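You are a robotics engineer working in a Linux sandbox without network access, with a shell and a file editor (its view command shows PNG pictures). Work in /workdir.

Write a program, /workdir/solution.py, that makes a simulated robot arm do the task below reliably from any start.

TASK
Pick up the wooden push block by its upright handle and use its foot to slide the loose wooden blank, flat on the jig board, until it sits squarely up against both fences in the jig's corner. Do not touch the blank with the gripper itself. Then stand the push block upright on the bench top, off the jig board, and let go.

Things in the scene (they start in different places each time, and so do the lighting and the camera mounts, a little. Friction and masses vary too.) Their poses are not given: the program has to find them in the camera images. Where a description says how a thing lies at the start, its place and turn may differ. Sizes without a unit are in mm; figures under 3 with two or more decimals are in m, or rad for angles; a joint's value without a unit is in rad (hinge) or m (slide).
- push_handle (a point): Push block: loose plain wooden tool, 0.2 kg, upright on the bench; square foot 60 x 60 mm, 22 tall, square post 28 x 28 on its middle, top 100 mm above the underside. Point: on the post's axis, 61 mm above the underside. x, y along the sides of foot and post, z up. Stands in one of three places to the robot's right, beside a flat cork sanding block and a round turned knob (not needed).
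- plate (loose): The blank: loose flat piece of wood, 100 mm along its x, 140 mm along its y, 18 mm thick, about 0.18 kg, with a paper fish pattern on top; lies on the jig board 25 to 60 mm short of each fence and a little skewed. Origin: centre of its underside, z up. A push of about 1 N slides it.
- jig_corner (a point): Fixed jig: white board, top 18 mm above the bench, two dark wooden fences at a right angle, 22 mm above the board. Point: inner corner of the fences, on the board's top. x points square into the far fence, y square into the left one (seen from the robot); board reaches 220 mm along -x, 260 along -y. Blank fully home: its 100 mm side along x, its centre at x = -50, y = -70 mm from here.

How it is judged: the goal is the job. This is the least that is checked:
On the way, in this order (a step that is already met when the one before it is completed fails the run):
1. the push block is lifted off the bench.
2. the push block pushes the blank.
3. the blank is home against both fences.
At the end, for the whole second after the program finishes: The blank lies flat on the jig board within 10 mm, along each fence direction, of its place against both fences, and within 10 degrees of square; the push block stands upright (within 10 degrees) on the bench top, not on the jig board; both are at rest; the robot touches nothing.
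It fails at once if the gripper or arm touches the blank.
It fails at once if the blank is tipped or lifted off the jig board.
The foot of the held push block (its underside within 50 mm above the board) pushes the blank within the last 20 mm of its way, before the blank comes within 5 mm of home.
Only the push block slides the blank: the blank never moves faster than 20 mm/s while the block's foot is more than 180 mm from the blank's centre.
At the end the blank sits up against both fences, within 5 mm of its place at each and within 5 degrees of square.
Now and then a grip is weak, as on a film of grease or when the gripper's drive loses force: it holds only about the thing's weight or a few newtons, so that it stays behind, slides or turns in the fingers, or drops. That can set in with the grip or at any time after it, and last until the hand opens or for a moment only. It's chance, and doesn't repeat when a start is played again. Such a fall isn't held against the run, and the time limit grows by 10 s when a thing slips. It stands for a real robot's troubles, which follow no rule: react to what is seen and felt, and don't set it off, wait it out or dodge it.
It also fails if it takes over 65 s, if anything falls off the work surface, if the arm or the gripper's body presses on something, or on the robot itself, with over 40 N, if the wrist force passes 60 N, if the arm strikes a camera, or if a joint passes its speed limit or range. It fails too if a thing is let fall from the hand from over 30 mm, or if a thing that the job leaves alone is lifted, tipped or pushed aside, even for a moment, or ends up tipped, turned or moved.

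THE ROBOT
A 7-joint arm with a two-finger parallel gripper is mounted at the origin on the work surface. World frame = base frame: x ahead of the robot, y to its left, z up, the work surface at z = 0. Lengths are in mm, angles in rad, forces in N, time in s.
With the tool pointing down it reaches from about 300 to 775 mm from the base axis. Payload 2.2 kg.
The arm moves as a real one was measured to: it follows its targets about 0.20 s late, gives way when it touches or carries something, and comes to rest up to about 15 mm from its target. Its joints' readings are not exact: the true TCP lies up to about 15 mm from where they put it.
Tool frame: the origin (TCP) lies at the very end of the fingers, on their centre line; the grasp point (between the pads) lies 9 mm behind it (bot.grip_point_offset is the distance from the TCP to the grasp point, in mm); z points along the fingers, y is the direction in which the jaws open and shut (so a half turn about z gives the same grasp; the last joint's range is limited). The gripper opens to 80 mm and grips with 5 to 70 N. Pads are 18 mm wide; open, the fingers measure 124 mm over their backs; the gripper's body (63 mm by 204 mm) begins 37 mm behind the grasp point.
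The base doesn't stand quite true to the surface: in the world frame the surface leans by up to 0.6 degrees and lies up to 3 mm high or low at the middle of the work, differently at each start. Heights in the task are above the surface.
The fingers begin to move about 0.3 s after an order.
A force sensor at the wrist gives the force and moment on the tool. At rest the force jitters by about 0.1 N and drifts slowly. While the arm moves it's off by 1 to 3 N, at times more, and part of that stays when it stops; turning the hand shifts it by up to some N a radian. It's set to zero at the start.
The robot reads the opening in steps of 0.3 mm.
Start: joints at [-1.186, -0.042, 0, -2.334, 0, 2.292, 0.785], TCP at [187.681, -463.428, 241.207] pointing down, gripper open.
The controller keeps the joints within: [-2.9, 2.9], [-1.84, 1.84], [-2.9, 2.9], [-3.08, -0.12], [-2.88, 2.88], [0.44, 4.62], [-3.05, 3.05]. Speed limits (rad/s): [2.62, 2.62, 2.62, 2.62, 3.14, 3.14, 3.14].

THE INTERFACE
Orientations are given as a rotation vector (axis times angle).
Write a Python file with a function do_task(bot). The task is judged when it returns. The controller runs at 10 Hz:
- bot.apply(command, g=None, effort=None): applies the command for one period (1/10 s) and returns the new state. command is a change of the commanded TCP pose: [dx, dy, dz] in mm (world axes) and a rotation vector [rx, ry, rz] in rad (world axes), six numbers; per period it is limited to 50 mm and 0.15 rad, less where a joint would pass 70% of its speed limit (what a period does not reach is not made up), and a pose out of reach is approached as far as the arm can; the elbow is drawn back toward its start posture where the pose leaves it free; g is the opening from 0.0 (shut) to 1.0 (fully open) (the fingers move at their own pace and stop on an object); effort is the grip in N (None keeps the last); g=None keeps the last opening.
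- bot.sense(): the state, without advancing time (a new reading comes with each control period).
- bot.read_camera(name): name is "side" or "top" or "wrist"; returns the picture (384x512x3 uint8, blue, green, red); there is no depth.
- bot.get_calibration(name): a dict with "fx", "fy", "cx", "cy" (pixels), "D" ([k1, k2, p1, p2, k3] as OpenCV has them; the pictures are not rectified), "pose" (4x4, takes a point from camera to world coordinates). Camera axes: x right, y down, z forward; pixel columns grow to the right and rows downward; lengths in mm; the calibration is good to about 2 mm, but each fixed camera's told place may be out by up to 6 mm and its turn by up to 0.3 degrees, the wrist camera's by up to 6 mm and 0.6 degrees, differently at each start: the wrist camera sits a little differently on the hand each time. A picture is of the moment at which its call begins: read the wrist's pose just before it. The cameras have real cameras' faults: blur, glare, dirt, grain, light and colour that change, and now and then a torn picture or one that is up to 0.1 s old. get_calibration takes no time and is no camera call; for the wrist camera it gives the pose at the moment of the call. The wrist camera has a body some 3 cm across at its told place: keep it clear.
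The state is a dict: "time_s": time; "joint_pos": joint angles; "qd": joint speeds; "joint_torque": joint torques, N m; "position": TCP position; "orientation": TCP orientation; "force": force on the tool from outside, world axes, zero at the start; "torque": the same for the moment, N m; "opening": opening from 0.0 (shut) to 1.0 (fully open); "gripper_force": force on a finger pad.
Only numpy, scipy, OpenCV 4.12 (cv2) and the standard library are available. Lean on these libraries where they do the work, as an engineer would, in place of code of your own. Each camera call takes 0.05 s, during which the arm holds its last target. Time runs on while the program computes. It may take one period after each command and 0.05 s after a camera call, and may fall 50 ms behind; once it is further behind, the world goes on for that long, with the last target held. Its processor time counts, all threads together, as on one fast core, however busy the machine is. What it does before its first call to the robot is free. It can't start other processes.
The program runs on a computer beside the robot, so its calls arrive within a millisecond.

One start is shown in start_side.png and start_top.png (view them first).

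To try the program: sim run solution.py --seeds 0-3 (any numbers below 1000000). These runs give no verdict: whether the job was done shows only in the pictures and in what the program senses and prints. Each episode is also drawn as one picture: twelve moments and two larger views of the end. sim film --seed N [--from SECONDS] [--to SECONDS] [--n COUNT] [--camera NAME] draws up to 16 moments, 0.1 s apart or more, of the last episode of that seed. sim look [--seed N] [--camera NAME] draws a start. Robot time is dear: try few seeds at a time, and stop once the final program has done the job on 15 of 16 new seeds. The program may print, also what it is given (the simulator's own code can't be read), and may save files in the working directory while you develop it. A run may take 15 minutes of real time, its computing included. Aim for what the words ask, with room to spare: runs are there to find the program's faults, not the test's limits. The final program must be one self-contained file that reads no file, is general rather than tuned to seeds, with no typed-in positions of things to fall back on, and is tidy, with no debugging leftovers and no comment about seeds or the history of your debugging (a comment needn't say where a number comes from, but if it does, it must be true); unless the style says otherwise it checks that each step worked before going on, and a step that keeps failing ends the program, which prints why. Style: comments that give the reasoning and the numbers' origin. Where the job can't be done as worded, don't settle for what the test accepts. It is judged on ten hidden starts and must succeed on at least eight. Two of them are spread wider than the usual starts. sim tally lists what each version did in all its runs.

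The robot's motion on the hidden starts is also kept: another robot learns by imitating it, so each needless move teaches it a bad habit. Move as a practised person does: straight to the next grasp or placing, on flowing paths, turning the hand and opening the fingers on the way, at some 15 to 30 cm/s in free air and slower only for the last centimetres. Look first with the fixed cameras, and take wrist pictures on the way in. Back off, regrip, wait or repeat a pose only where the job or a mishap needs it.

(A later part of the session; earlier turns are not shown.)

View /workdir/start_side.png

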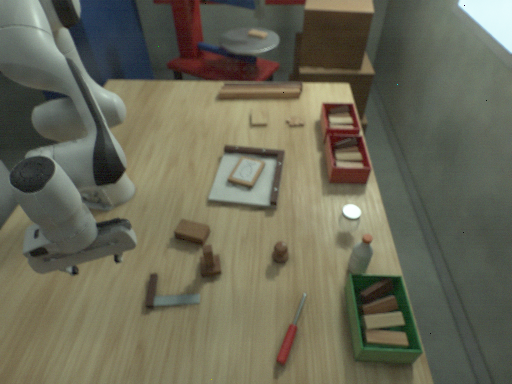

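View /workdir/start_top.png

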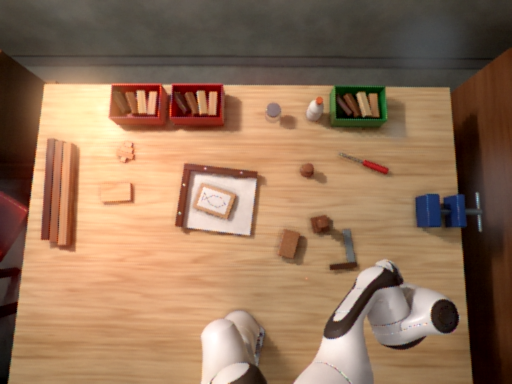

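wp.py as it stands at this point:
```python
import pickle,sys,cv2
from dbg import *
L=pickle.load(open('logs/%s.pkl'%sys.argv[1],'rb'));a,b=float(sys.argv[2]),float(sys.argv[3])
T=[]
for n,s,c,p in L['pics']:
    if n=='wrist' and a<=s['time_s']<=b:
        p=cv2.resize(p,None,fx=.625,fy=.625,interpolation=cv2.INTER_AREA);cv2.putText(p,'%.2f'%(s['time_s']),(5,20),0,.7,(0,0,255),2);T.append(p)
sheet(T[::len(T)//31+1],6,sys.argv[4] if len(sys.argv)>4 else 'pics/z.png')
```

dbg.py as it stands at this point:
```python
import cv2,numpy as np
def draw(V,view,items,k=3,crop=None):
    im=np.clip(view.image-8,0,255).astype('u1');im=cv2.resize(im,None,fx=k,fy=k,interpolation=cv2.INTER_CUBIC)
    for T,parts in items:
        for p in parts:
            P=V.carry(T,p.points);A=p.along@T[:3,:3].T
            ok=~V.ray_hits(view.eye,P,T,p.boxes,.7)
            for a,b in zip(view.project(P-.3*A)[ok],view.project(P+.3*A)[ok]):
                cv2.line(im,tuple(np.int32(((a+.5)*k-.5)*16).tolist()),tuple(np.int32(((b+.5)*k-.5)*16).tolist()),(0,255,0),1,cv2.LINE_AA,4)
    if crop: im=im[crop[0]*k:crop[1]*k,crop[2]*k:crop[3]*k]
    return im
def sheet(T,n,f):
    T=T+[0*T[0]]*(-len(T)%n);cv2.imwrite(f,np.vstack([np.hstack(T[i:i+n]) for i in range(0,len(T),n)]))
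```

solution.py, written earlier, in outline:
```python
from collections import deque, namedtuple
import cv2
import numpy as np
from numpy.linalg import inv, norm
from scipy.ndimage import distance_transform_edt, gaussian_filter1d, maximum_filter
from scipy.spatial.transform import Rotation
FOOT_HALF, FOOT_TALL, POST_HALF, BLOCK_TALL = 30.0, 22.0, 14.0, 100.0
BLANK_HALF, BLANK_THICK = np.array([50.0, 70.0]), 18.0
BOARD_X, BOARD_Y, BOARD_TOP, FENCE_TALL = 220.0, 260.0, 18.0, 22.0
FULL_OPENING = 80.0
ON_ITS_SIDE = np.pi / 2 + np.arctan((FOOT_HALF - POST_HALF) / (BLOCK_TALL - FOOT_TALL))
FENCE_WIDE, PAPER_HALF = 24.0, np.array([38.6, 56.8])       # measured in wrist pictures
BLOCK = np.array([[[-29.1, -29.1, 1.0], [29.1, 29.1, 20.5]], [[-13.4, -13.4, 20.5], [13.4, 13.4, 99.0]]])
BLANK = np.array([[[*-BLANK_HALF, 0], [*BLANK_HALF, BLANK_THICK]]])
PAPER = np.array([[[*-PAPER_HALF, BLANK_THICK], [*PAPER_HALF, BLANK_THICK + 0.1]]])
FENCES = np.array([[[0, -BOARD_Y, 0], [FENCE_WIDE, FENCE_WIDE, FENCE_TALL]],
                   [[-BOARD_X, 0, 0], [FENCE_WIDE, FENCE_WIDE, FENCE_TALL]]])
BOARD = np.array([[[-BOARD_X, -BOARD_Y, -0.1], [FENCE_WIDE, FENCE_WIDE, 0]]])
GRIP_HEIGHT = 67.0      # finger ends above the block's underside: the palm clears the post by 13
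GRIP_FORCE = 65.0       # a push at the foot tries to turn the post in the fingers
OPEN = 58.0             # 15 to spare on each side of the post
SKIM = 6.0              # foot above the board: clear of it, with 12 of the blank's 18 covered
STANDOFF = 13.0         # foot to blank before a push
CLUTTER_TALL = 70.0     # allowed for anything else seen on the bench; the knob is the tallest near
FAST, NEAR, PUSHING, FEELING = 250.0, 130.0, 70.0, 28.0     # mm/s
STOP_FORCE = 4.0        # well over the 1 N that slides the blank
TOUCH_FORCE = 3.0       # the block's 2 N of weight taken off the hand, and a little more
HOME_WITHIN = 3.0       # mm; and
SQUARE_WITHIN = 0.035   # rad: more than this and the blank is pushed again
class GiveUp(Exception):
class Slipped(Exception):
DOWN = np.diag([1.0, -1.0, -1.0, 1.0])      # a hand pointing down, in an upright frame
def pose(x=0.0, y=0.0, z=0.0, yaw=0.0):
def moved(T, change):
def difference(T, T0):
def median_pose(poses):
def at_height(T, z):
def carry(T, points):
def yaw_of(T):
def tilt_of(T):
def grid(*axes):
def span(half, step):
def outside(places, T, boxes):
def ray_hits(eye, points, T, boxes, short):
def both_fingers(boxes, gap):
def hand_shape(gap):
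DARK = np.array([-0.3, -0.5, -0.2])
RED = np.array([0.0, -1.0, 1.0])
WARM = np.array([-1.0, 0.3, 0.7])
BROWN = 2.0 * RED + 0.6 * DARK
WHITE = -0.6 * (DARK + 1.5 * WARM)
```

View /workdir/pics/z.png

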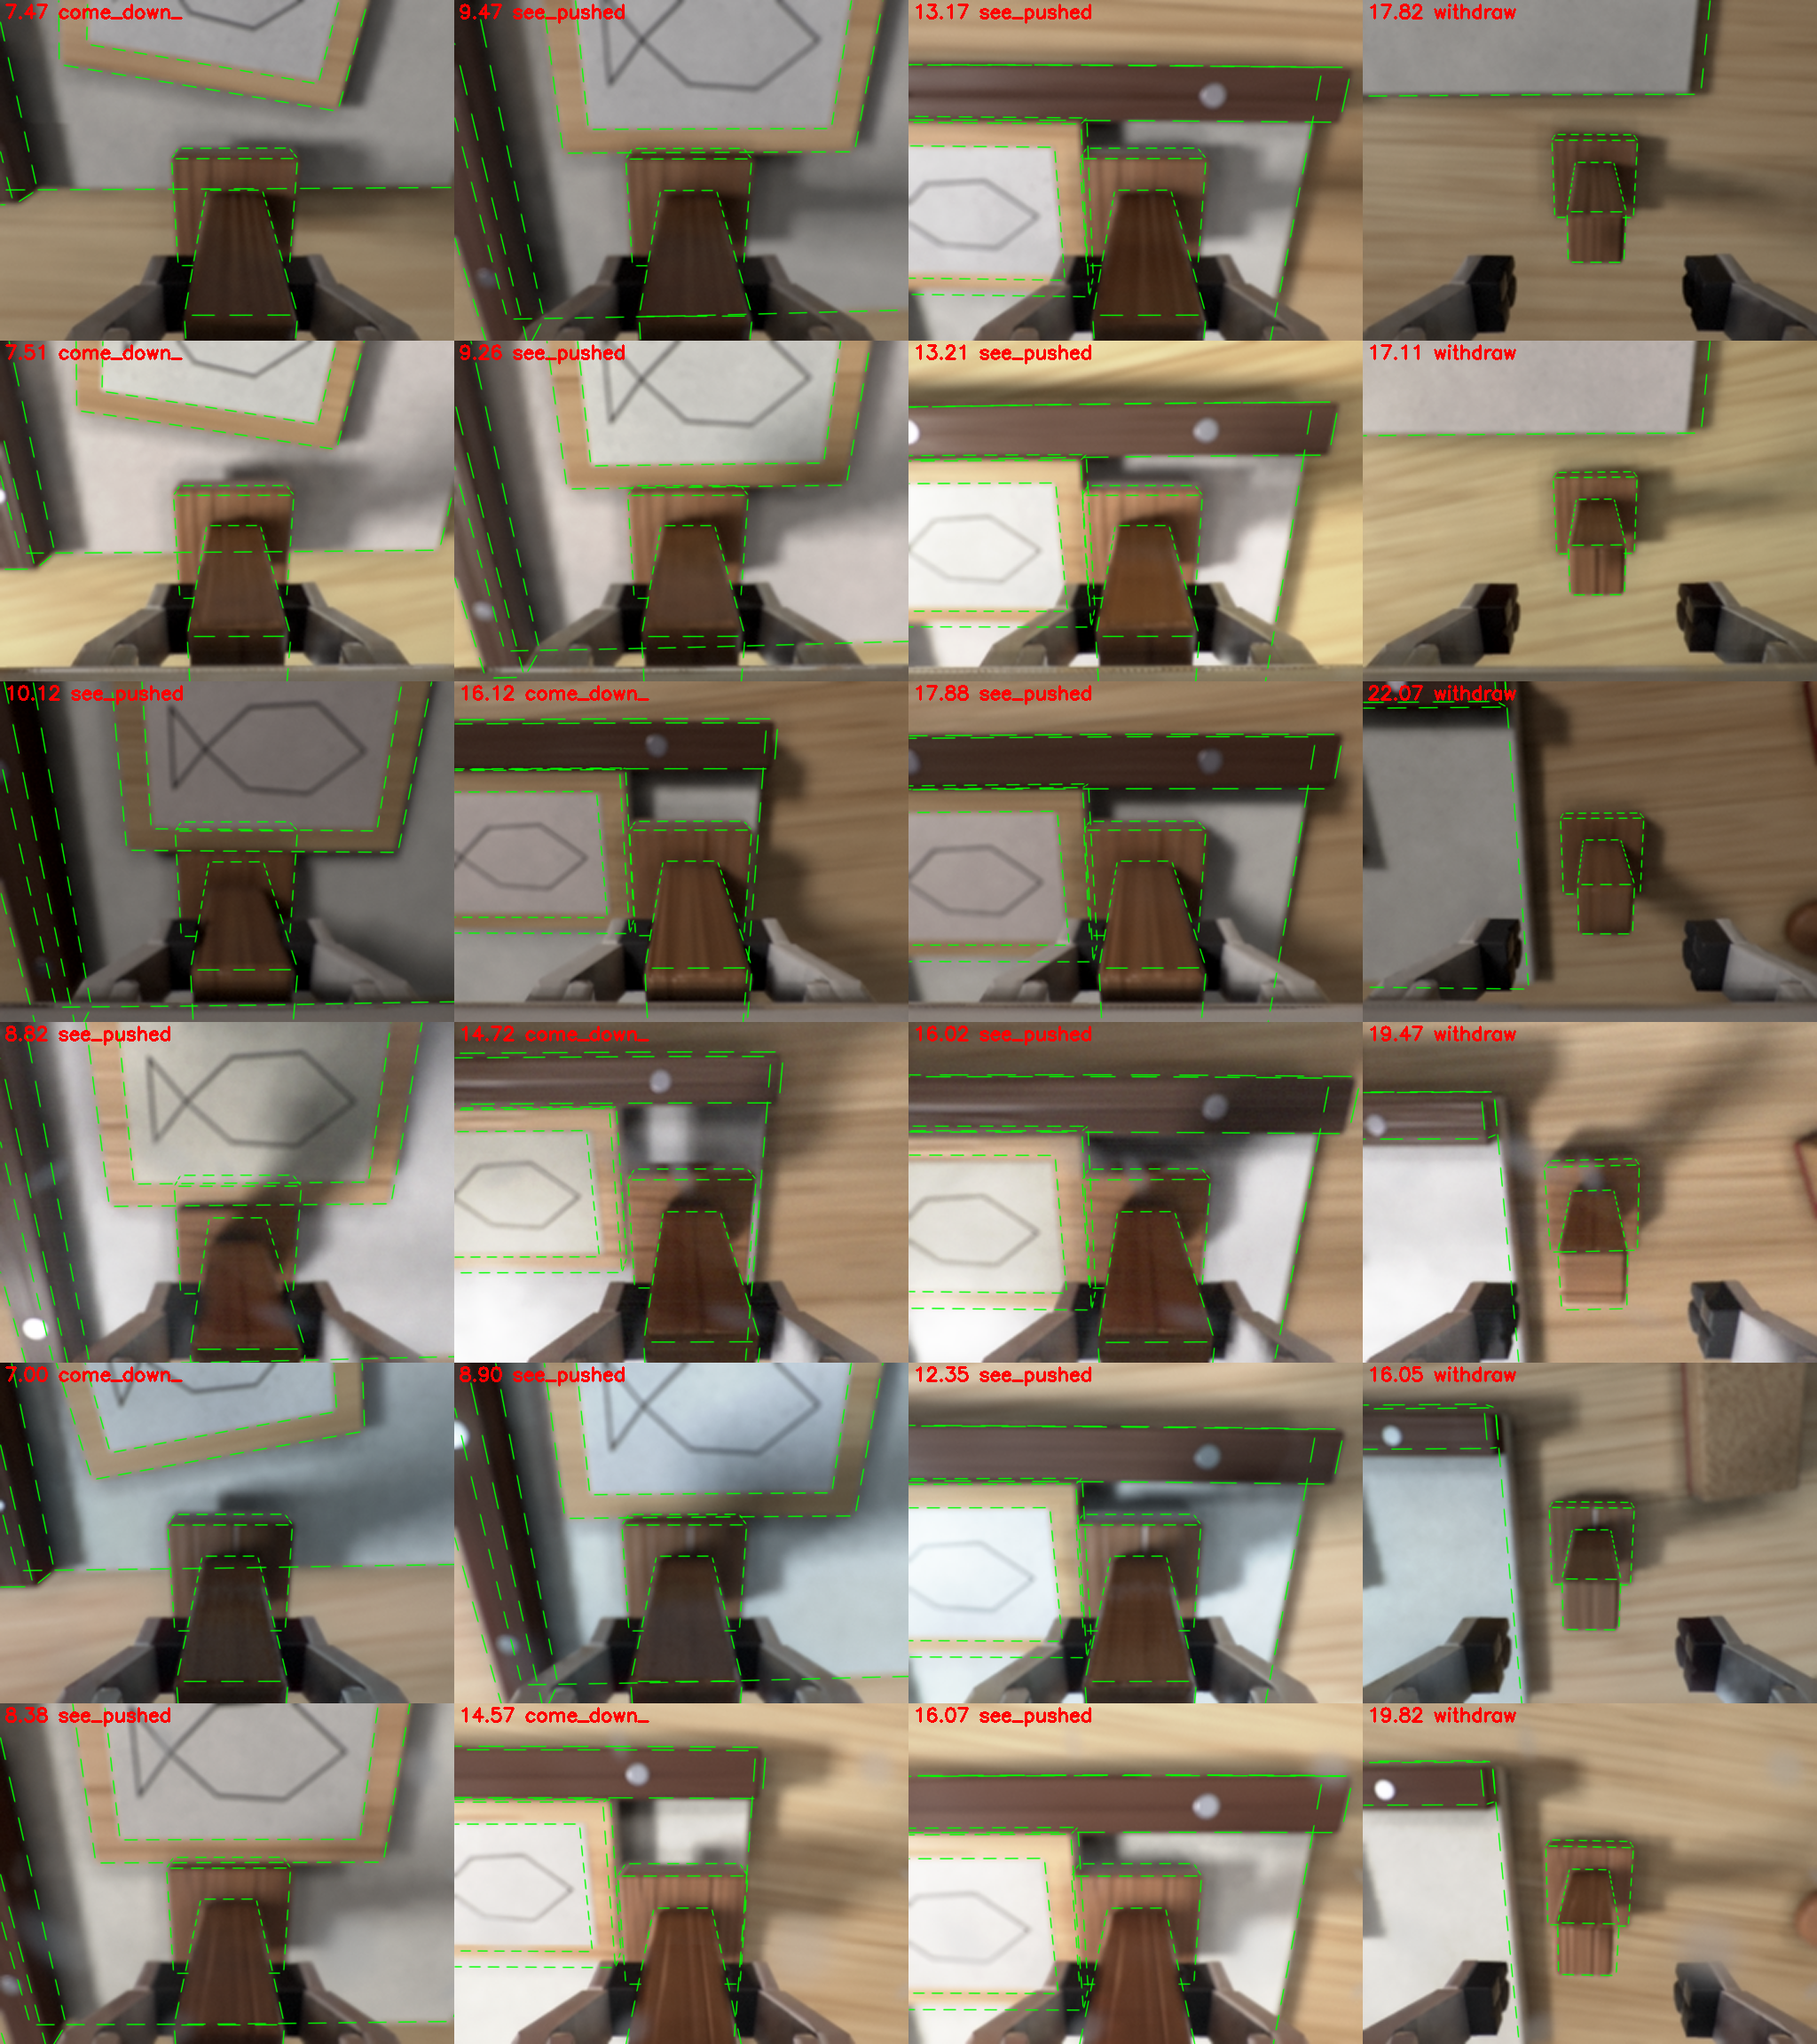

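```bash
cd /workdir; cat > st.py <<'E'
import pickle,sys,numpy as np
np.set_printoptions(precision=1,suppress=True,linewidth=170)
L=pickle.load(open('logs/%s.pkl'%sys.argv[1],'rb'));a,b=map(float,sys.argv[2:4]);c=L['s0']['position'].copy()
R=[(float(n.split()[0])+.001,'      '+n[:110]) for n in L['notes'] if a<=float(n.split()[0])<=b]
for d,g,s in L['steps']:
    c+=d[:3]
    if a<=s['time_s']<=b:R.append((s['time_s']-.01,'%.2f %s %s F%s %.1f %.0f'%(s['time_s'],s['position'],s['position']-c,s['force'],s['opening']*80,s['gripper_force'])))
print('\n'.join(r[1] for r in sorted(R,key=lambda r:r[0])))
E
python3 st.py 4229044628 7.6 12.4; echo; python3 st.py 4225875510 7 11; python3 wp.py 4229044628 7.6 14.7;python3 wp.py 4248144642 3.5 13.1 pics/z2.png
```

View /workdir/pics/z.png

View /workdir/pics/z2.png

```text
7.67 [401.2 176.7 108.3] [-10.5  -8.7   7.9] F[-0.3 -0.6 -2.2] 27.4 65
      7.67 come_down_behind_blank heights [19.1 25.5 24.6 24. ] cpu 282
7.78 [402.7 178.1 103.8] [-12.9 -10.3   3.9] F[-0.1 -0.2 -1.9] 27.4 65
      7.78 fit_in_hand [-1.8  0.3 66.1 -0.1 -0.1  0.1] 0.76 20 cpu 1
7.92 [405.9 181.7  99.5] [-13.9  -8.8  -0.3] F[-0.1 -0.5 -2.4] 27.4 65
8.03 [408.9 184.3  98.6] [-17.6  -8.1  -0.9] F[-0.1  0.1 -1.9] 27.4 65
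8.12 [413.6 186.6  98.8] [-21.6  -7.3  -0.4] F[-0.3 -0.3 -2.3] 27.4 65
      8.12 fit_in_hand [-1.8  0.4 66.1 -0.1 -0.   0.1] 0.76 19 cpu 7
8.28 [423.8 189.5  99.5] [-19.3  -5.6   0.6] F[-0.4  0.2 -1.9] 27.4 65
8.38 [429.8 190.9  98.9] [-21.9  -5.3   0.4] F[-0.4 -0.9 -2.6] 27.4 65
8.47 [436.7 192.   98.3] [-22.9  -5.    0.1] F[-0.3 -0.1 -1.8] 27.4 65
      8.47 fit_in_hand [ 0.1  0.4 67.1 -0.1  1.3  0.2] 0.53 15 cpu 4
8.62 [447.6 193.6  97.6] [-19.7  -4.3  -0.4] F[-0.3  0.  -1.7] 27.4 65
8.72 [453.8 194.5  97. ] [-21.8  -4.1  -0.8] F[ 0.1 -0.4 -2.1] 27.4 65
8.82 [460.4 195.3  96.8] [-21.5  -3.6  -1.1] F[-0.5 -0.  -1.6] 27.4 65
      8.82 fit_in_hand [-1.9  0.5 65.3 -0.2 -0.4  0.2] 0.60 15 cpu 4
8.97 [470.6 196.7  96.7] [-16.6  -2.4  -1.2] F[-0.2 -0.6 -1.7] 27.4 65
9.07 [475.6 197.2  96.3] [-16.2  -1.5  -1.7] F[-0.4 -0.3 -1.7] 27.4 65
9.18 [480.2 197.2  95.9] [-14.7  -0.9  -2.2] F[-0.6 -0.3 -1.3] 27.4 65
      9.18 fit_in_hand [-2.1  0.5 64.4 -0.2 -0.6  0.1] 0.65 17 cpu 4
9.32 [486.3 196.7  95.5] [-11.7  -0.9  -2.8] F[-0.  -0.  -1.3] 27.4 65
9.43 [489.2 196.1  95.3] [-12.3  -0.9  -3.3] F[-1.1 -0.1 -1.9] 27.4 65
9.53 [491.6 195.5  95.2] [-13.   -1.   -3.8] F[-1.2 -0.5 -2. ] 27.4 65
      9.53 fit_in_hand [-5.8  0.4 64.6 -0.2 -3.2  0.1] 0.60 15 cpu 4
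9.68 [495.8 194.7  95.6] [-12.   -1.5  -3.8] F[-0.8 -0.2 -1.4] 27.4 65
9.78 [498.3 194.2  95.9] [-13.   -1.7  -3.8] F[-1.  -0.5 -1.5] 27.4 65
9.88 [501.1 193.7  96.3] [-13.3  -1.9  -3.6] F[-1.5 -0.  -1.6] 27.4 65
      9.88 fit_in_hand [-3.2  0.6 65.6 -0.  -1.3  0.1] 0.54 14 cpu 4
10.03 [502.4 193.4  96.1] [-15.1  -2.   -4. ] F[-4.  -0.  -0.6] 27.4 65
10.12 [502.8 193.5  95.9] [-18.2  -1.8  -4.3] F[-5.1  0.4 -0.4] 27.4 65
      10.12 push 0 True blank [  0.  -33.2   0. ] foot [-117.  -103.2    5.    -1.     0.3    0.6] F [-5.1  0.4 -0.4
      10.12 see_pushed_blank True [ -1.4 -43.   -0.7] cpu 22
10.28 [503.5 193.4  95.9] [-14.3  -2.1  -4.5] F[-6.5  0.1  0. ] 27.4 65
      10.28 fit_in_hand [-4.9  0.5 65.7  0.  -2.7  0.1] 0.53 13 cpu 4
10.43 [503.4 193.4  95.8] [-7.7 -2.6 -4.8] F[-5.7 -0.2  0.1] 27.4 65
10.53 [503.3 193.6  95.7] [ 3.6 -3.1 -5.2] F[-4.5 -0.6 -0.4] 27.4 65
10.62 [502.4 194.2  95. ] [15.7  0.9 -6.1] F[ 0.1 -0.3 -1.7] 27.4 65
      10.62 fit_in_hand [-3.8  0.6 65.6  0.  -1.8  0.1] 0.56 14 cpu 4
10.78 [499.  195.   94.2] [22.8  9.4 -7.3] F[ 1.  -0.   0.9] 27.4 65
10.88 [493.5 193.2  94. ] [24.2 22.  -7.7] F[0.8 0.4 1. ] 27.4 65
10.97 [486.3 186.6  93.9] [20.5 34.4 -8.2] F[0.4 1.4 1.6] 27.4 65
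      10.97 fit_in_hand [-1.9  0.5 66.5 -0.  -0.2  0.1] 0.64 16 cpu 4
11.12 [476.8 166.4  93.9] [14.4 33.2 -8.5] F[ 0.4  0.  -0.6] 27.4 65
11.22 [472.7 150.8  93.8] [13.2 38.3 -8.9] F[ 0.4 -0.2 -1. ] 27.4 65
11.32 [469.6 132.7  93.7] [13.1 38.4 -9.3] F[ 0.1  0.2 -0.5] 27.4 65
      11.32 fit_in_hand [-5.9  0.4 66.9  0.  -3.4  0.1] 0.43 11 cpu 7
11.47 [465.4 103.1  93.5] [11.2 22.9 -9.7] F[-0.8 -0.9 -1. ] 27.4 65
      11.47 fit_in_hand [-6.9  0.4 67.3  0.  -4.1  0.1] 0.41 11 cpu 5
      11.47 fit_in_hand [-7.9  0.2 71.3 -0.  -4.9  0.1] 0.21 6 cpu 0
11.68 [460.   80.1  93.4] [ 10.5   9.1 -10.6] F[ 0.  -1.4 -1.8] 27.4 65
11.78 [459.1  76.3  93.6] [ 16.1   7.6 -11.7] F[ 0.1 -0.7 -1.9] 27.4 65
11.88 [457.4  73.3  93.6] [ 20.7   3.6 -12.5] F[ 0.8 -1.  -1.2] 27.4 65
11.97 [453.3  69.4  93.4] [ 23.   -1.  -13.4] F[ 0.5 -0.3 -1.8] 27.4 65
12.07 [447.8  66.   94.3] [ 20.7  -4.4 -12.7] F[-0.   0.2 -0.6] 33.6 0
12.18 [440.   65.9  95.4] [ 14.1  -4.5 -11.5] F[-0.2 -0.8  0.4] 43.1 0
12.28 [433.   67.4  96.3] [  7.8  -4.5 -15.1] F[-0.7 -0.5 -0.4] 52.8 0
      12.28 see_block 1 [441.5  69.2  25.    0.   -0.   -4.8] hand [-8.3 -2.4 71.3] cpu 12

7.02 [469.4 175.3 112.2] [-13.1  -7.3   9.6] F[-1.1 -0.3 -1.4] 27.4 54
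      7.02 fit_in_hand [-3.6 -0.2 67.5  0.  -0.5 -0.1] 0.81 22 cpu 7
      7.02 see_work 6 [650.3 283.9  23.2  -2.7] bl [-25.4 -38.5  -5.2] foot [-178.3 -117.4   21.6    0.1    0.3   -0
      7.02 come_down_behind_blank heights [23.7 26.3 24.2 23.5 23.2] cpu 290
7.17 [472.7 176.8 104.3] [-12.3  -7.6   3.4] F[-0.7 -0.5 -1.9] 27.4 54
7.27 [474.5 178.6 100.8] [-14.9  -8.   -0.1] F[-0.9  0.2 -2.1] 27.4 54
      7.27 fit_in_hand [-4.  -0.1 67.4  0.  -0.8 -0.1] 0.74 20 cpu 0
7.42 [479.  181.9  99. ] [-16.5  -7.2  -1.7] F[-0.7  0.3 -1.8] 27.4 54
7.52 [483.  183.9  99.2] [-20.7  -7.3  -1.1] F[-1.1 -0.7 -2.5] 27.4 54
7.62 [488.9 186.   99.8] [-21.8  -6.7  -0. ] F[-1.  -0.4 -2.3] 27.4 54
      7.62 fit_in_hand [-4.7 -0.1 67.2  0.  -1.4 -0. ] 0.70 19 cpu 4
7.77 [499.2 189.   99.6] [-16.8  -4.4   0.4] F[-0.8 -0.2 -1.5] 27.4 54
7.87 [504.4 190.2  98.5] [-16.1  -3.4  -0.3] F[-1.4 -0.1 -1.3] 27.4 54
7.97 [509.1 190.7  97.3] [-14.6  -2.6  -1.1] F[-1.3 -0.4 -1.6] 27.4 54
      7.97 fit_in_hand [-5.3  0.1 66.4 -0.  -1.9 -0.1] 0.74 20 cpu 0
8.12 [515.1 190.8  96.1] [-11.7  -2.2  -2.2] F[-1.3 -0.2 -1.7] 27.4 54
8.22 [517.9 190.8  95.5] [-12.4  -2.   -2.9] F[-1.3 -0.2 -1.8] 27.4 54
8.32 [520.6 190.5  95.2] [-12.9  -2.   -3.4] F[-1.5  0.1 -1.8] 27.4 54
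      8.32 fit_in_hand [-7.7  0.1 66.4  0.  -3.9 -0.1] 0.68 18 cpu 4
8.47 [524.9 190.1  95.4] [-11.7  -2.1  -3.5] F[-1.8  0.1 -1.8] 27.4 54
8.57 [527.4 189.6  95.6] [-12.7  -2.4  -3.6] F[-1.8  0.5 -1.4] 27.4 54
8.67 [530.4 188.9  95.8] [-12.9  -2.9  -3.6] F[-2.3  0.1 -1.1] 27.4 65
      8.67 fit_in_hand [-6.6  0.1 68.5  0.1 -3.3 -0. ] 0.64 18 cpu 4
8.82 [531.6 188.7  95.7] [-14.9  -3.1  -3.9] F[-5.  -0.  -0.2] 27.4 65
      8.82 push 0 True blank [  0.  -32.3   0. ] foot [-116.6 -102.3    5.1   -1.     0.1    0.1] F [-5.  -0.  -0.2]
      8.82 see_pushed_blank True [ -0.5 -35.2  -0.2] cpu 28
8.97 [532.2 188.7  95.7] [-9.4 -3.3 -4.1] F[-5.5  0.1  0.3] 27.4 65
9.07 [532.1 188.6  95.6] [-0.8 -3.5 -4.4] F[-4.7 -0.4 -0.5] 27.4 65
      9.07 fit_in_hand [-7.5  0.1 68.7  0.1 -4.  -0. ] 0.62 17 cpu 4
9.22 [531.6 189.1  95.2] [ 9.8 -1.7 -4.9] F[-1.9 -1.  -0.7] 27.4 65
9.32 [530.9 189.7  95. ] [21.3  6.7 -5.4] F[ 0.4 -0.8  1.5] 27.4 65
9.42 [528.  189.1  94.7] [26.3 18.1 -5.9] F[1.4 0.8 1.9] 27.4 65
      9.42 fit_in_hand [-3.5  0.  68.8  0.1 -0.8 -0. ] 0.54 15 cpu 6
9.57 [518.  180.8  94.8] [20.3 26.2 -6.1] F[-0.1  1.   1.1] 27.4 65
9.67 [511.7 171.6  94.9] [16.2 38.1 -6.2] F[-0.3  1.7  1. ] 27.4 65
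9.77 [507.2 157.1  94.9] [14.3 42.7 -6.4] F[-0.9  1.2  1.2] 27.4 65
      9.77 fit_in_hand [-8.7  0.1 68.8  0.1 -4.9 -0. ] 0.37 9 cpu 4
9.92 [503.2 127.1  94.9] [12.4 31.4 -6.5] F[-1.2  0.7  1.2] 27.4 65
      9.92 fit_in_hand [-7.2  0.  69.1  0.1 -3.8 -0. ] 0.42 12 cpu 4
      9.92 fit_in_hand [-5.9  0.2 66.5 -0.  -2.8 -0. ] 0.22 6 cpu 8
10.12 [499.2  97.5  94.9] [10.2 11.6 -6.6] F[-0.5 -0.8  0.5] 27.4 65
10.22 [497.3  91.2  95. ] [11.1  4.1 -6.8] F[-0.4 -0.2  0.6] 27.4 65
10.32 [495.1  88.1  95. ] [12.1 -7.7 -7.1] F[-0.5 -0.8  0. ] 27.4 65
      10.32 fit_in_hand [-8.3  0.1 68.7  0.1 -4.6  0. ] 0.46 13 cpu 4
10.47 [491.5  89.6  95. ] [ 11.3 -21.5  -7.7] F[-0.5 -0.6 -0.8] 27.4 65
10.57 [490.8  96.   95. ] [ 13.1 -25.7  -7.5] F[-0.2 -2.2 -0. ] 27.4 65
10.67 [489.7 108.6  94.9] [ 13.8 -19.   -6.2] F[-0.3 -1.4 -0.6] 27.4 65
10.77 [487.1 121.2  94.4] [12.8 -9.1 -4.7] F[-1.1 -0.5 -0.3] 27.4 65
10.87 [484.7 128.9  93.8] [11.9 -1.2 -2.4] F[-0.9 -0.7  6.5] 27.4 65
10.97 [482.2 130.8  94.9] [10.3  1.1 -1.3] F[-0.8 -1.1  4.7] 27.4 65
```

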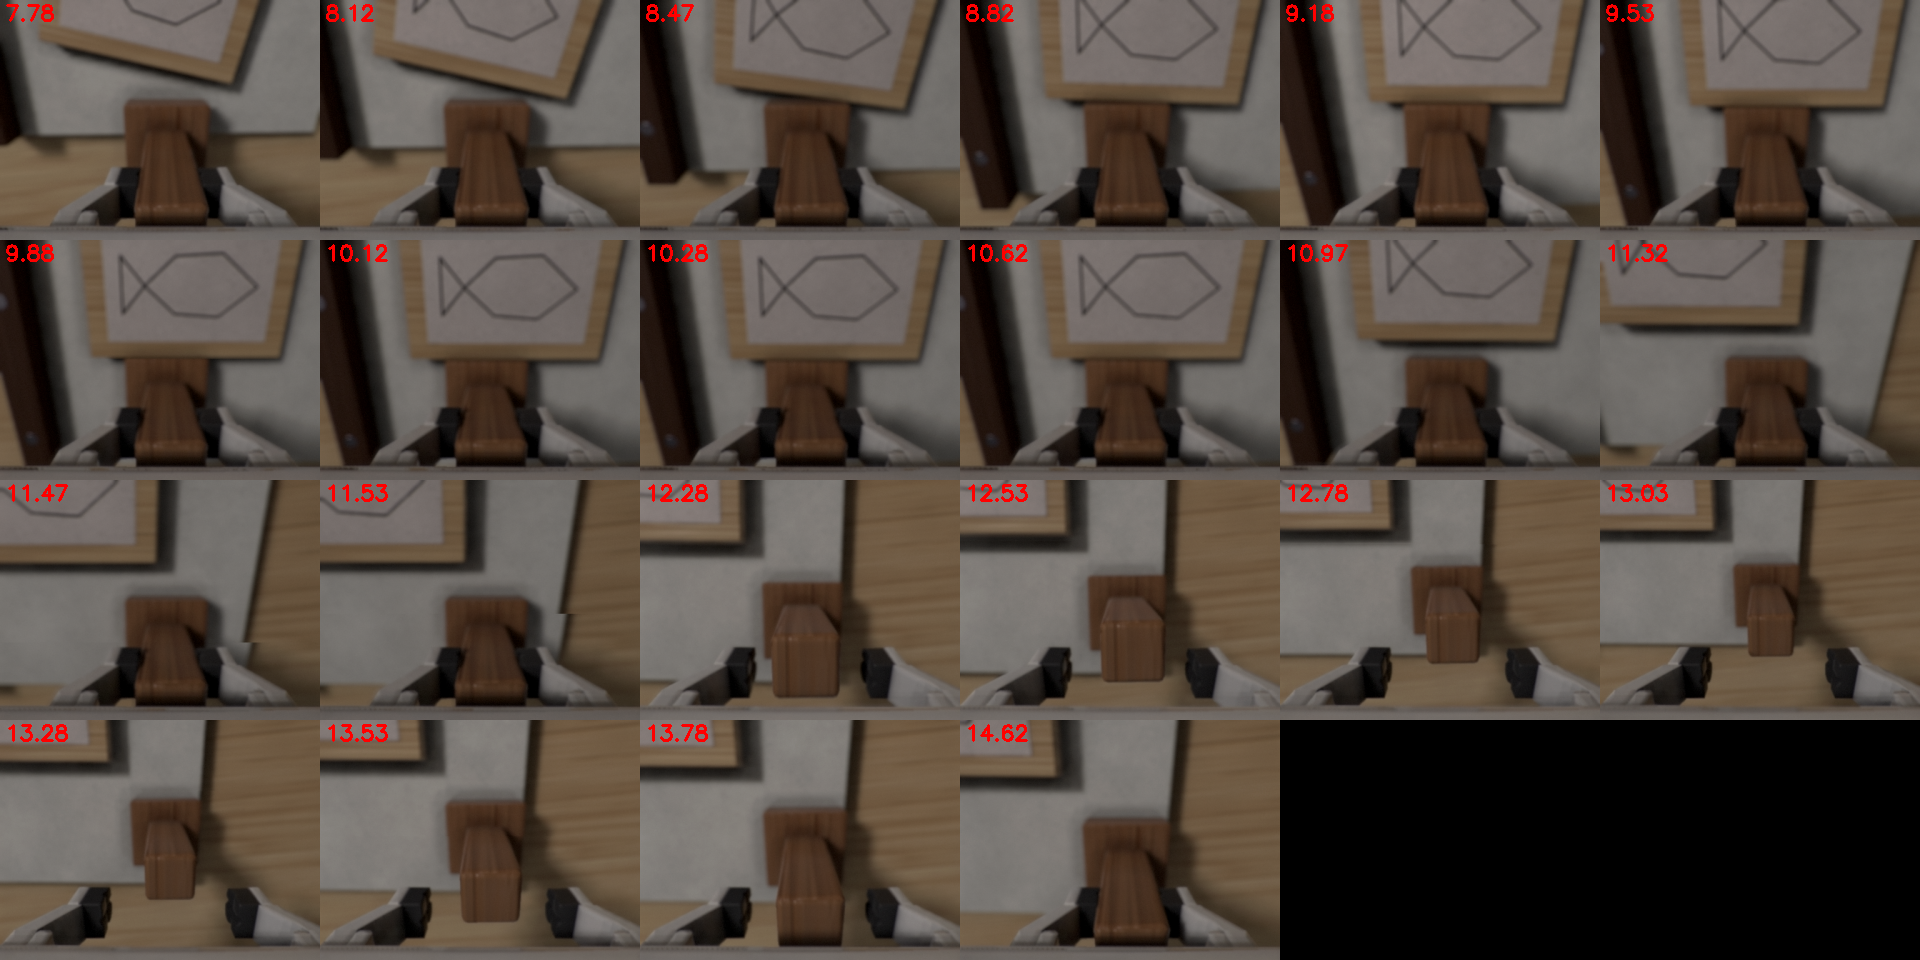

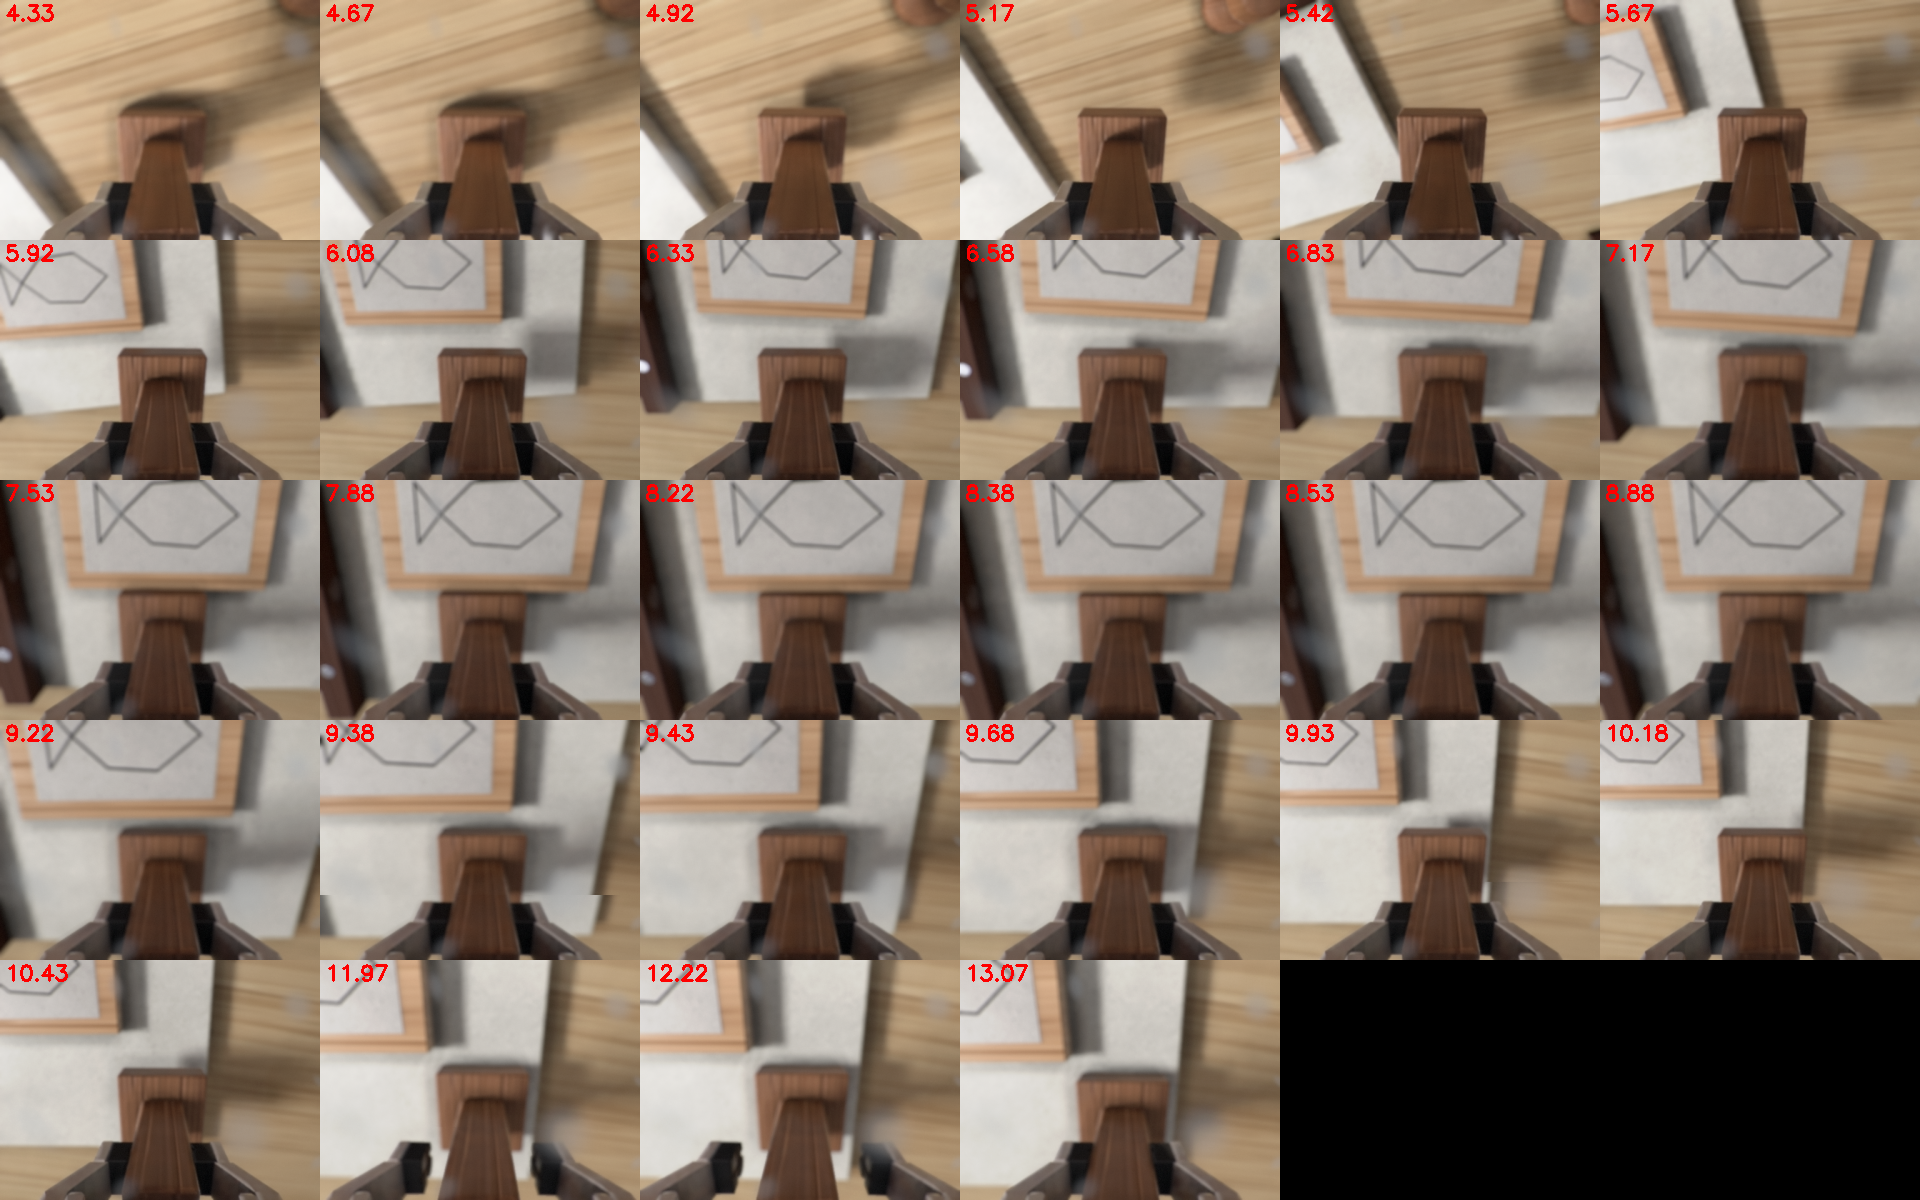

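```bash
cd /workdir; cat > t6.py <<'E'
import pickle,re,sys,solution as V
from solution import *
np.set_printoptions(precision=0,suppress=True,linewidth=250)
nums=lambda s:np.array([float(x) for x in re.findall(r'-?\d+\.\d*',s)])
class B: grip_point_offset=9.
J=Job.__new__(Job);J.bot=B
for name,feat,cr in (('A',BROWN,.4),('B',3*RED+.3*DARK,.4),('C',3*RED+.3*DARK,.7)):
 V.BLOCK_PARTS[:]=[Part(BLOCK,feat,.06,10,creases=cr)]
 print(name)
 for f in '4214191734 4215607440 4229044628 4225875510 4242422290 4248144642'.split():
  L=pickle.load(open('logs/%s.pkl'%f,'rb'));N=L['notes']
  me=nums([n for n in N if 'calibrate' in n][0])[1:4];p=nums([n for n in N if ' pick ' in n][0])
  g0=moved(DOWN,np.array([p[1],0,p[2],0,p[3]/57.3,0]));g=g0;o=[]
  for n,s,c,im in L['pics']:
    if n!='wrist' or s['time_s']<p[0]-.01:continue
    if s['opening']>.4:break
    v=View(im,c,.5);H=moved(np.eye(4),np.r_[s['position'],s['orientation']]);v.pose[:3,3]-=H[:3,:3]@me;v.hand=H;v.hand_shape=hand_shape(27.4)
    r=J.fit_in_hand(v,g0,search=True);o.append('%2.0f/%.0f'%(norm((r.T-g0)[:3,3]),r.quality*10))
  print(' '.join(o))
E
python3 t6.py; cat > t7.py <<'E'
import pickle,solution as V
from solution import *
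from dbg import sheet
T=[]
for f in '4214191734 4215607440 4229044628 4225875510 4242422290 4248144642'.split():
  L=pickle.load(open('logs/%s.pkl'%f,'rb'))
  t,r,d,j,b,k=[o for o in L['over'] if o[1].startswith('see_p')][-1]
  v=View.__new__(View);v.__dict__=d
  print([ (round(x.quality,2),round(x.support)) for x in [fit([v],p,b,[12,12,0,0,0,.1],level_tries(20,2,.12,.03),32,[(k,BLOCK)]) for p in (BLANK_PARTS,BLANK_PARTS[:1],BLANK_PARTS[1:])]])
  im=[p for n,s,c,p in L['pics'] if abs(s['time_s']-t)<.01][-1]
  T.append(cv2.resize(im[80:200,0:240],None,fx=2.5,fy=2.5,interpolation=cv2.INTER_CUBIC))
sheet(T,3,'pics/z.png')
E
python3 t7.py
```

View /workdir/pics/z.png

```text
A
 1/7  1/7  2/8  2/9  2/9  2/8  2/9  1/8  2/8  2/8  2/9  2/8  2/7  2/7  2/7  1/7  1/8  1/8  2/7  2/7  2/7  2/7  2/8  2/7  2/7  4/7  4/6  4/7  4/7  4/7  4/6  4/6  4/7  1/5  2/8  1/8
 2/7  2/7  1/8  1/9  3/9  3/8  4/8  4/9  4/8  4/8  4/9  4/9  4/8  2/7  3/6  2/7  5/7  3/8  3/7  3/7  3/7  3/7  5/8  5/6  5/6  6/6  4/7  8/7  5/6  9/5  6/6  6/6  6/6  6/6  6/6 10/6  5/6  6/7
 1/6  1/6  1/7  1/7  1/7  1/8  1/8  1/8  5/7  1/8  1/8  1/8  1/8  1/8  1/7  1/7  3/5  2/6  3/6  5/6  3/5  4/5  4/5  3/6  1/6 13/6 11/4 11/4
 3/7  3/7  2/8  2/8  2/9  2/9  2/9  2/8  1/9  1/9  1/9  1/9  1/8  2/8  2/7  3/7  3/7  7/7  5/6  6/6  6/6  2/6 14/6  6/4 14/5  8/5
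 1/6  1/6  1/7  1/9  2/9  2/9  2/9  2/9  2/9  2/9  1/8  1/8  1/8  1/7  3/6  0/7  1/8  1/8  1/8  1/8  1/8  1/8  2/8  3/7  4/7  3/7  3/7  5/7  3/7  4/7  4/7  4/7  5/7  4/7
 8/5  8/5  1/7  1/9  1/8  2/9  1/9  2/9  1/9  1/9  1/8  1/7  1/8  2/8  2/7  3/7  3/7  3/7  1/8  1/8  1/8  2/7  1/9  2/8  2/8
B
 2/8  2/8  2/8  2/9  2/9  2/9  2/9  1/8  2/8  2/8  2/9  2/8  3/7  2/7  2/8  1/7  1/8  2/8  2/7  2/7  2/7  2/7  1/7  2/7  4/7  4/7  4/6  4/7  4/7  4/7  4/6  4/6  4/6  4/6  1/8  1/8
 2/8  2/8  1/8  1/9  2/9  3/9  3/7  4/9  4/8  4/8  4/9  4/9  4/8  2/7  2/7  2/6  5/7  3/7  3/7  3/7  3/7  3/7  4/6  5/6  2/7  5/6  4/7  8/7  4/6  4/6  5/6  5/6  5/6  5/6  5/6  7/6  1/7  5/7
 1/7  1/7  1/7  1/8  1/7  1/8  1/8  1/8  4/7  1/8  1/8  1/8  1/8  1/8  1/8  1/8  1/6  2/6  3/6  6/6  3/6  4/5  4/6  3/6  1/5 13/5 16/7 15/7
 2/7  3/7  2/8  2/8  2/8  2/8  1/9  2/8  1/9  1/9  2/9  2/8  2/8  2/8  2/8  3/7  4/7  7/7  5/6  5/6  6/6  3/6 14/6 14/6 14/6  8/4
 1/7  1/7  1/7  1/9  2/9  2/9  2/9  2/9  2/9  2/9  1/8  1/8  1/8  3/6  3/6  1/7  0/8  1/8  1/8  2/8  2/8  1/8  2/7  3/7  4/7  4/7  4/7  4/6  4/7  4/7  4/6  4/7  5/7  4/7
 2/7  1/7  1/8  1/9  2/8  2/9  1/9  2/9  1/9  1/9  1/8  1/8  1/8  2/8  3/7  3/7  3/7  3/7  1/8  1/8  1/8  1/7  1/9  2/9  2/8
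C
 2/7  2/7  2/8  2/8  2/8  2/8  2/8  2/8  2/8  2/8  2/8  2/8  2/7  2/7  2/7  1/7  1/7  1/7  2/7  2/7  2/7  2/7  1/7  2/7  3/6  4/6  4/6  3/6  3/6  4/6  4/6  3/6  3/6  4/6  1/8  1/8
 2/7  2/8  1/8  1/9  2/8  3/8  3/7  4/8  4/8  4/8  4/8  4/8  4/8  2/6  2/6  2/6  5/7  4/7  3/7  3/6  3/7  3/6  5/6  5/6  2/6  5/6  3/6  8/7  5/6  5/6  5/6  5/6  6/6  5/6  5/6  7/6  5/7  5/6
 1/6  1/6  1/7  1/7  1/7  1/8  1/7  1/8  4/7  1/8  1/8  1/8  1/8  1/8  1/7  1/7  1/5  2/5  2/6  6/6  3/5  4/5  4/5  3/5  1/5 13/5 16/6 15/6
 4/6  3/7  2/8  2/8  1/8  2/8  1/8  2/8  2/8  1/8  2/8  2/8  2/7  2/8  2/7  3/7  4/7  7/7  5/6  6/6  6/5  3/5 14/4  6/4 15/5  9/4
 1/7  1/7  1/7  1/8  2/8  2/8  2/8  2/9  2/8  2/8  1/8  1/8  1/8  2/6  3/6  1/6  1/7  1/7  1/7  2/7  2/7  1/7  2/6  3/6  4/6  4/7  4/7  5/7  4/7  4/7  4/6  4/6  5/6  4/7
 1/7  2/7  1/8  1/8  2/8  2/8  1/8  2/9  1/9  1/8  1/7  1/8  1/8  2/7  3/7  3/7  3/7  3/7  1/8  1/8  1/8  1/7  1/8  2/8  2/8
[(np.float64(0.68), 18), (np.float64(0.83), 8), (np.float64(0.7), 13)]
[(np.float64(0.92), 20), (np.float64(0.82), 7), (np.float64(0.98), 13)]
[(np.float64(0.73), 18), (np.float64(0.63), 7), (np.float64(0.98), 13)]
[(np.float64(0.4), 14), (np.float64(0.41), 7), (np.float64(0.59), 12)]
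[(np.float64(0.78), 17), (np.float64(0.7), 7), (np.float64(0.98), 12)]
[(np.float64(0.59), 12), (np.float64(0.44), 4), (np.float64(0.96), 12)]
```

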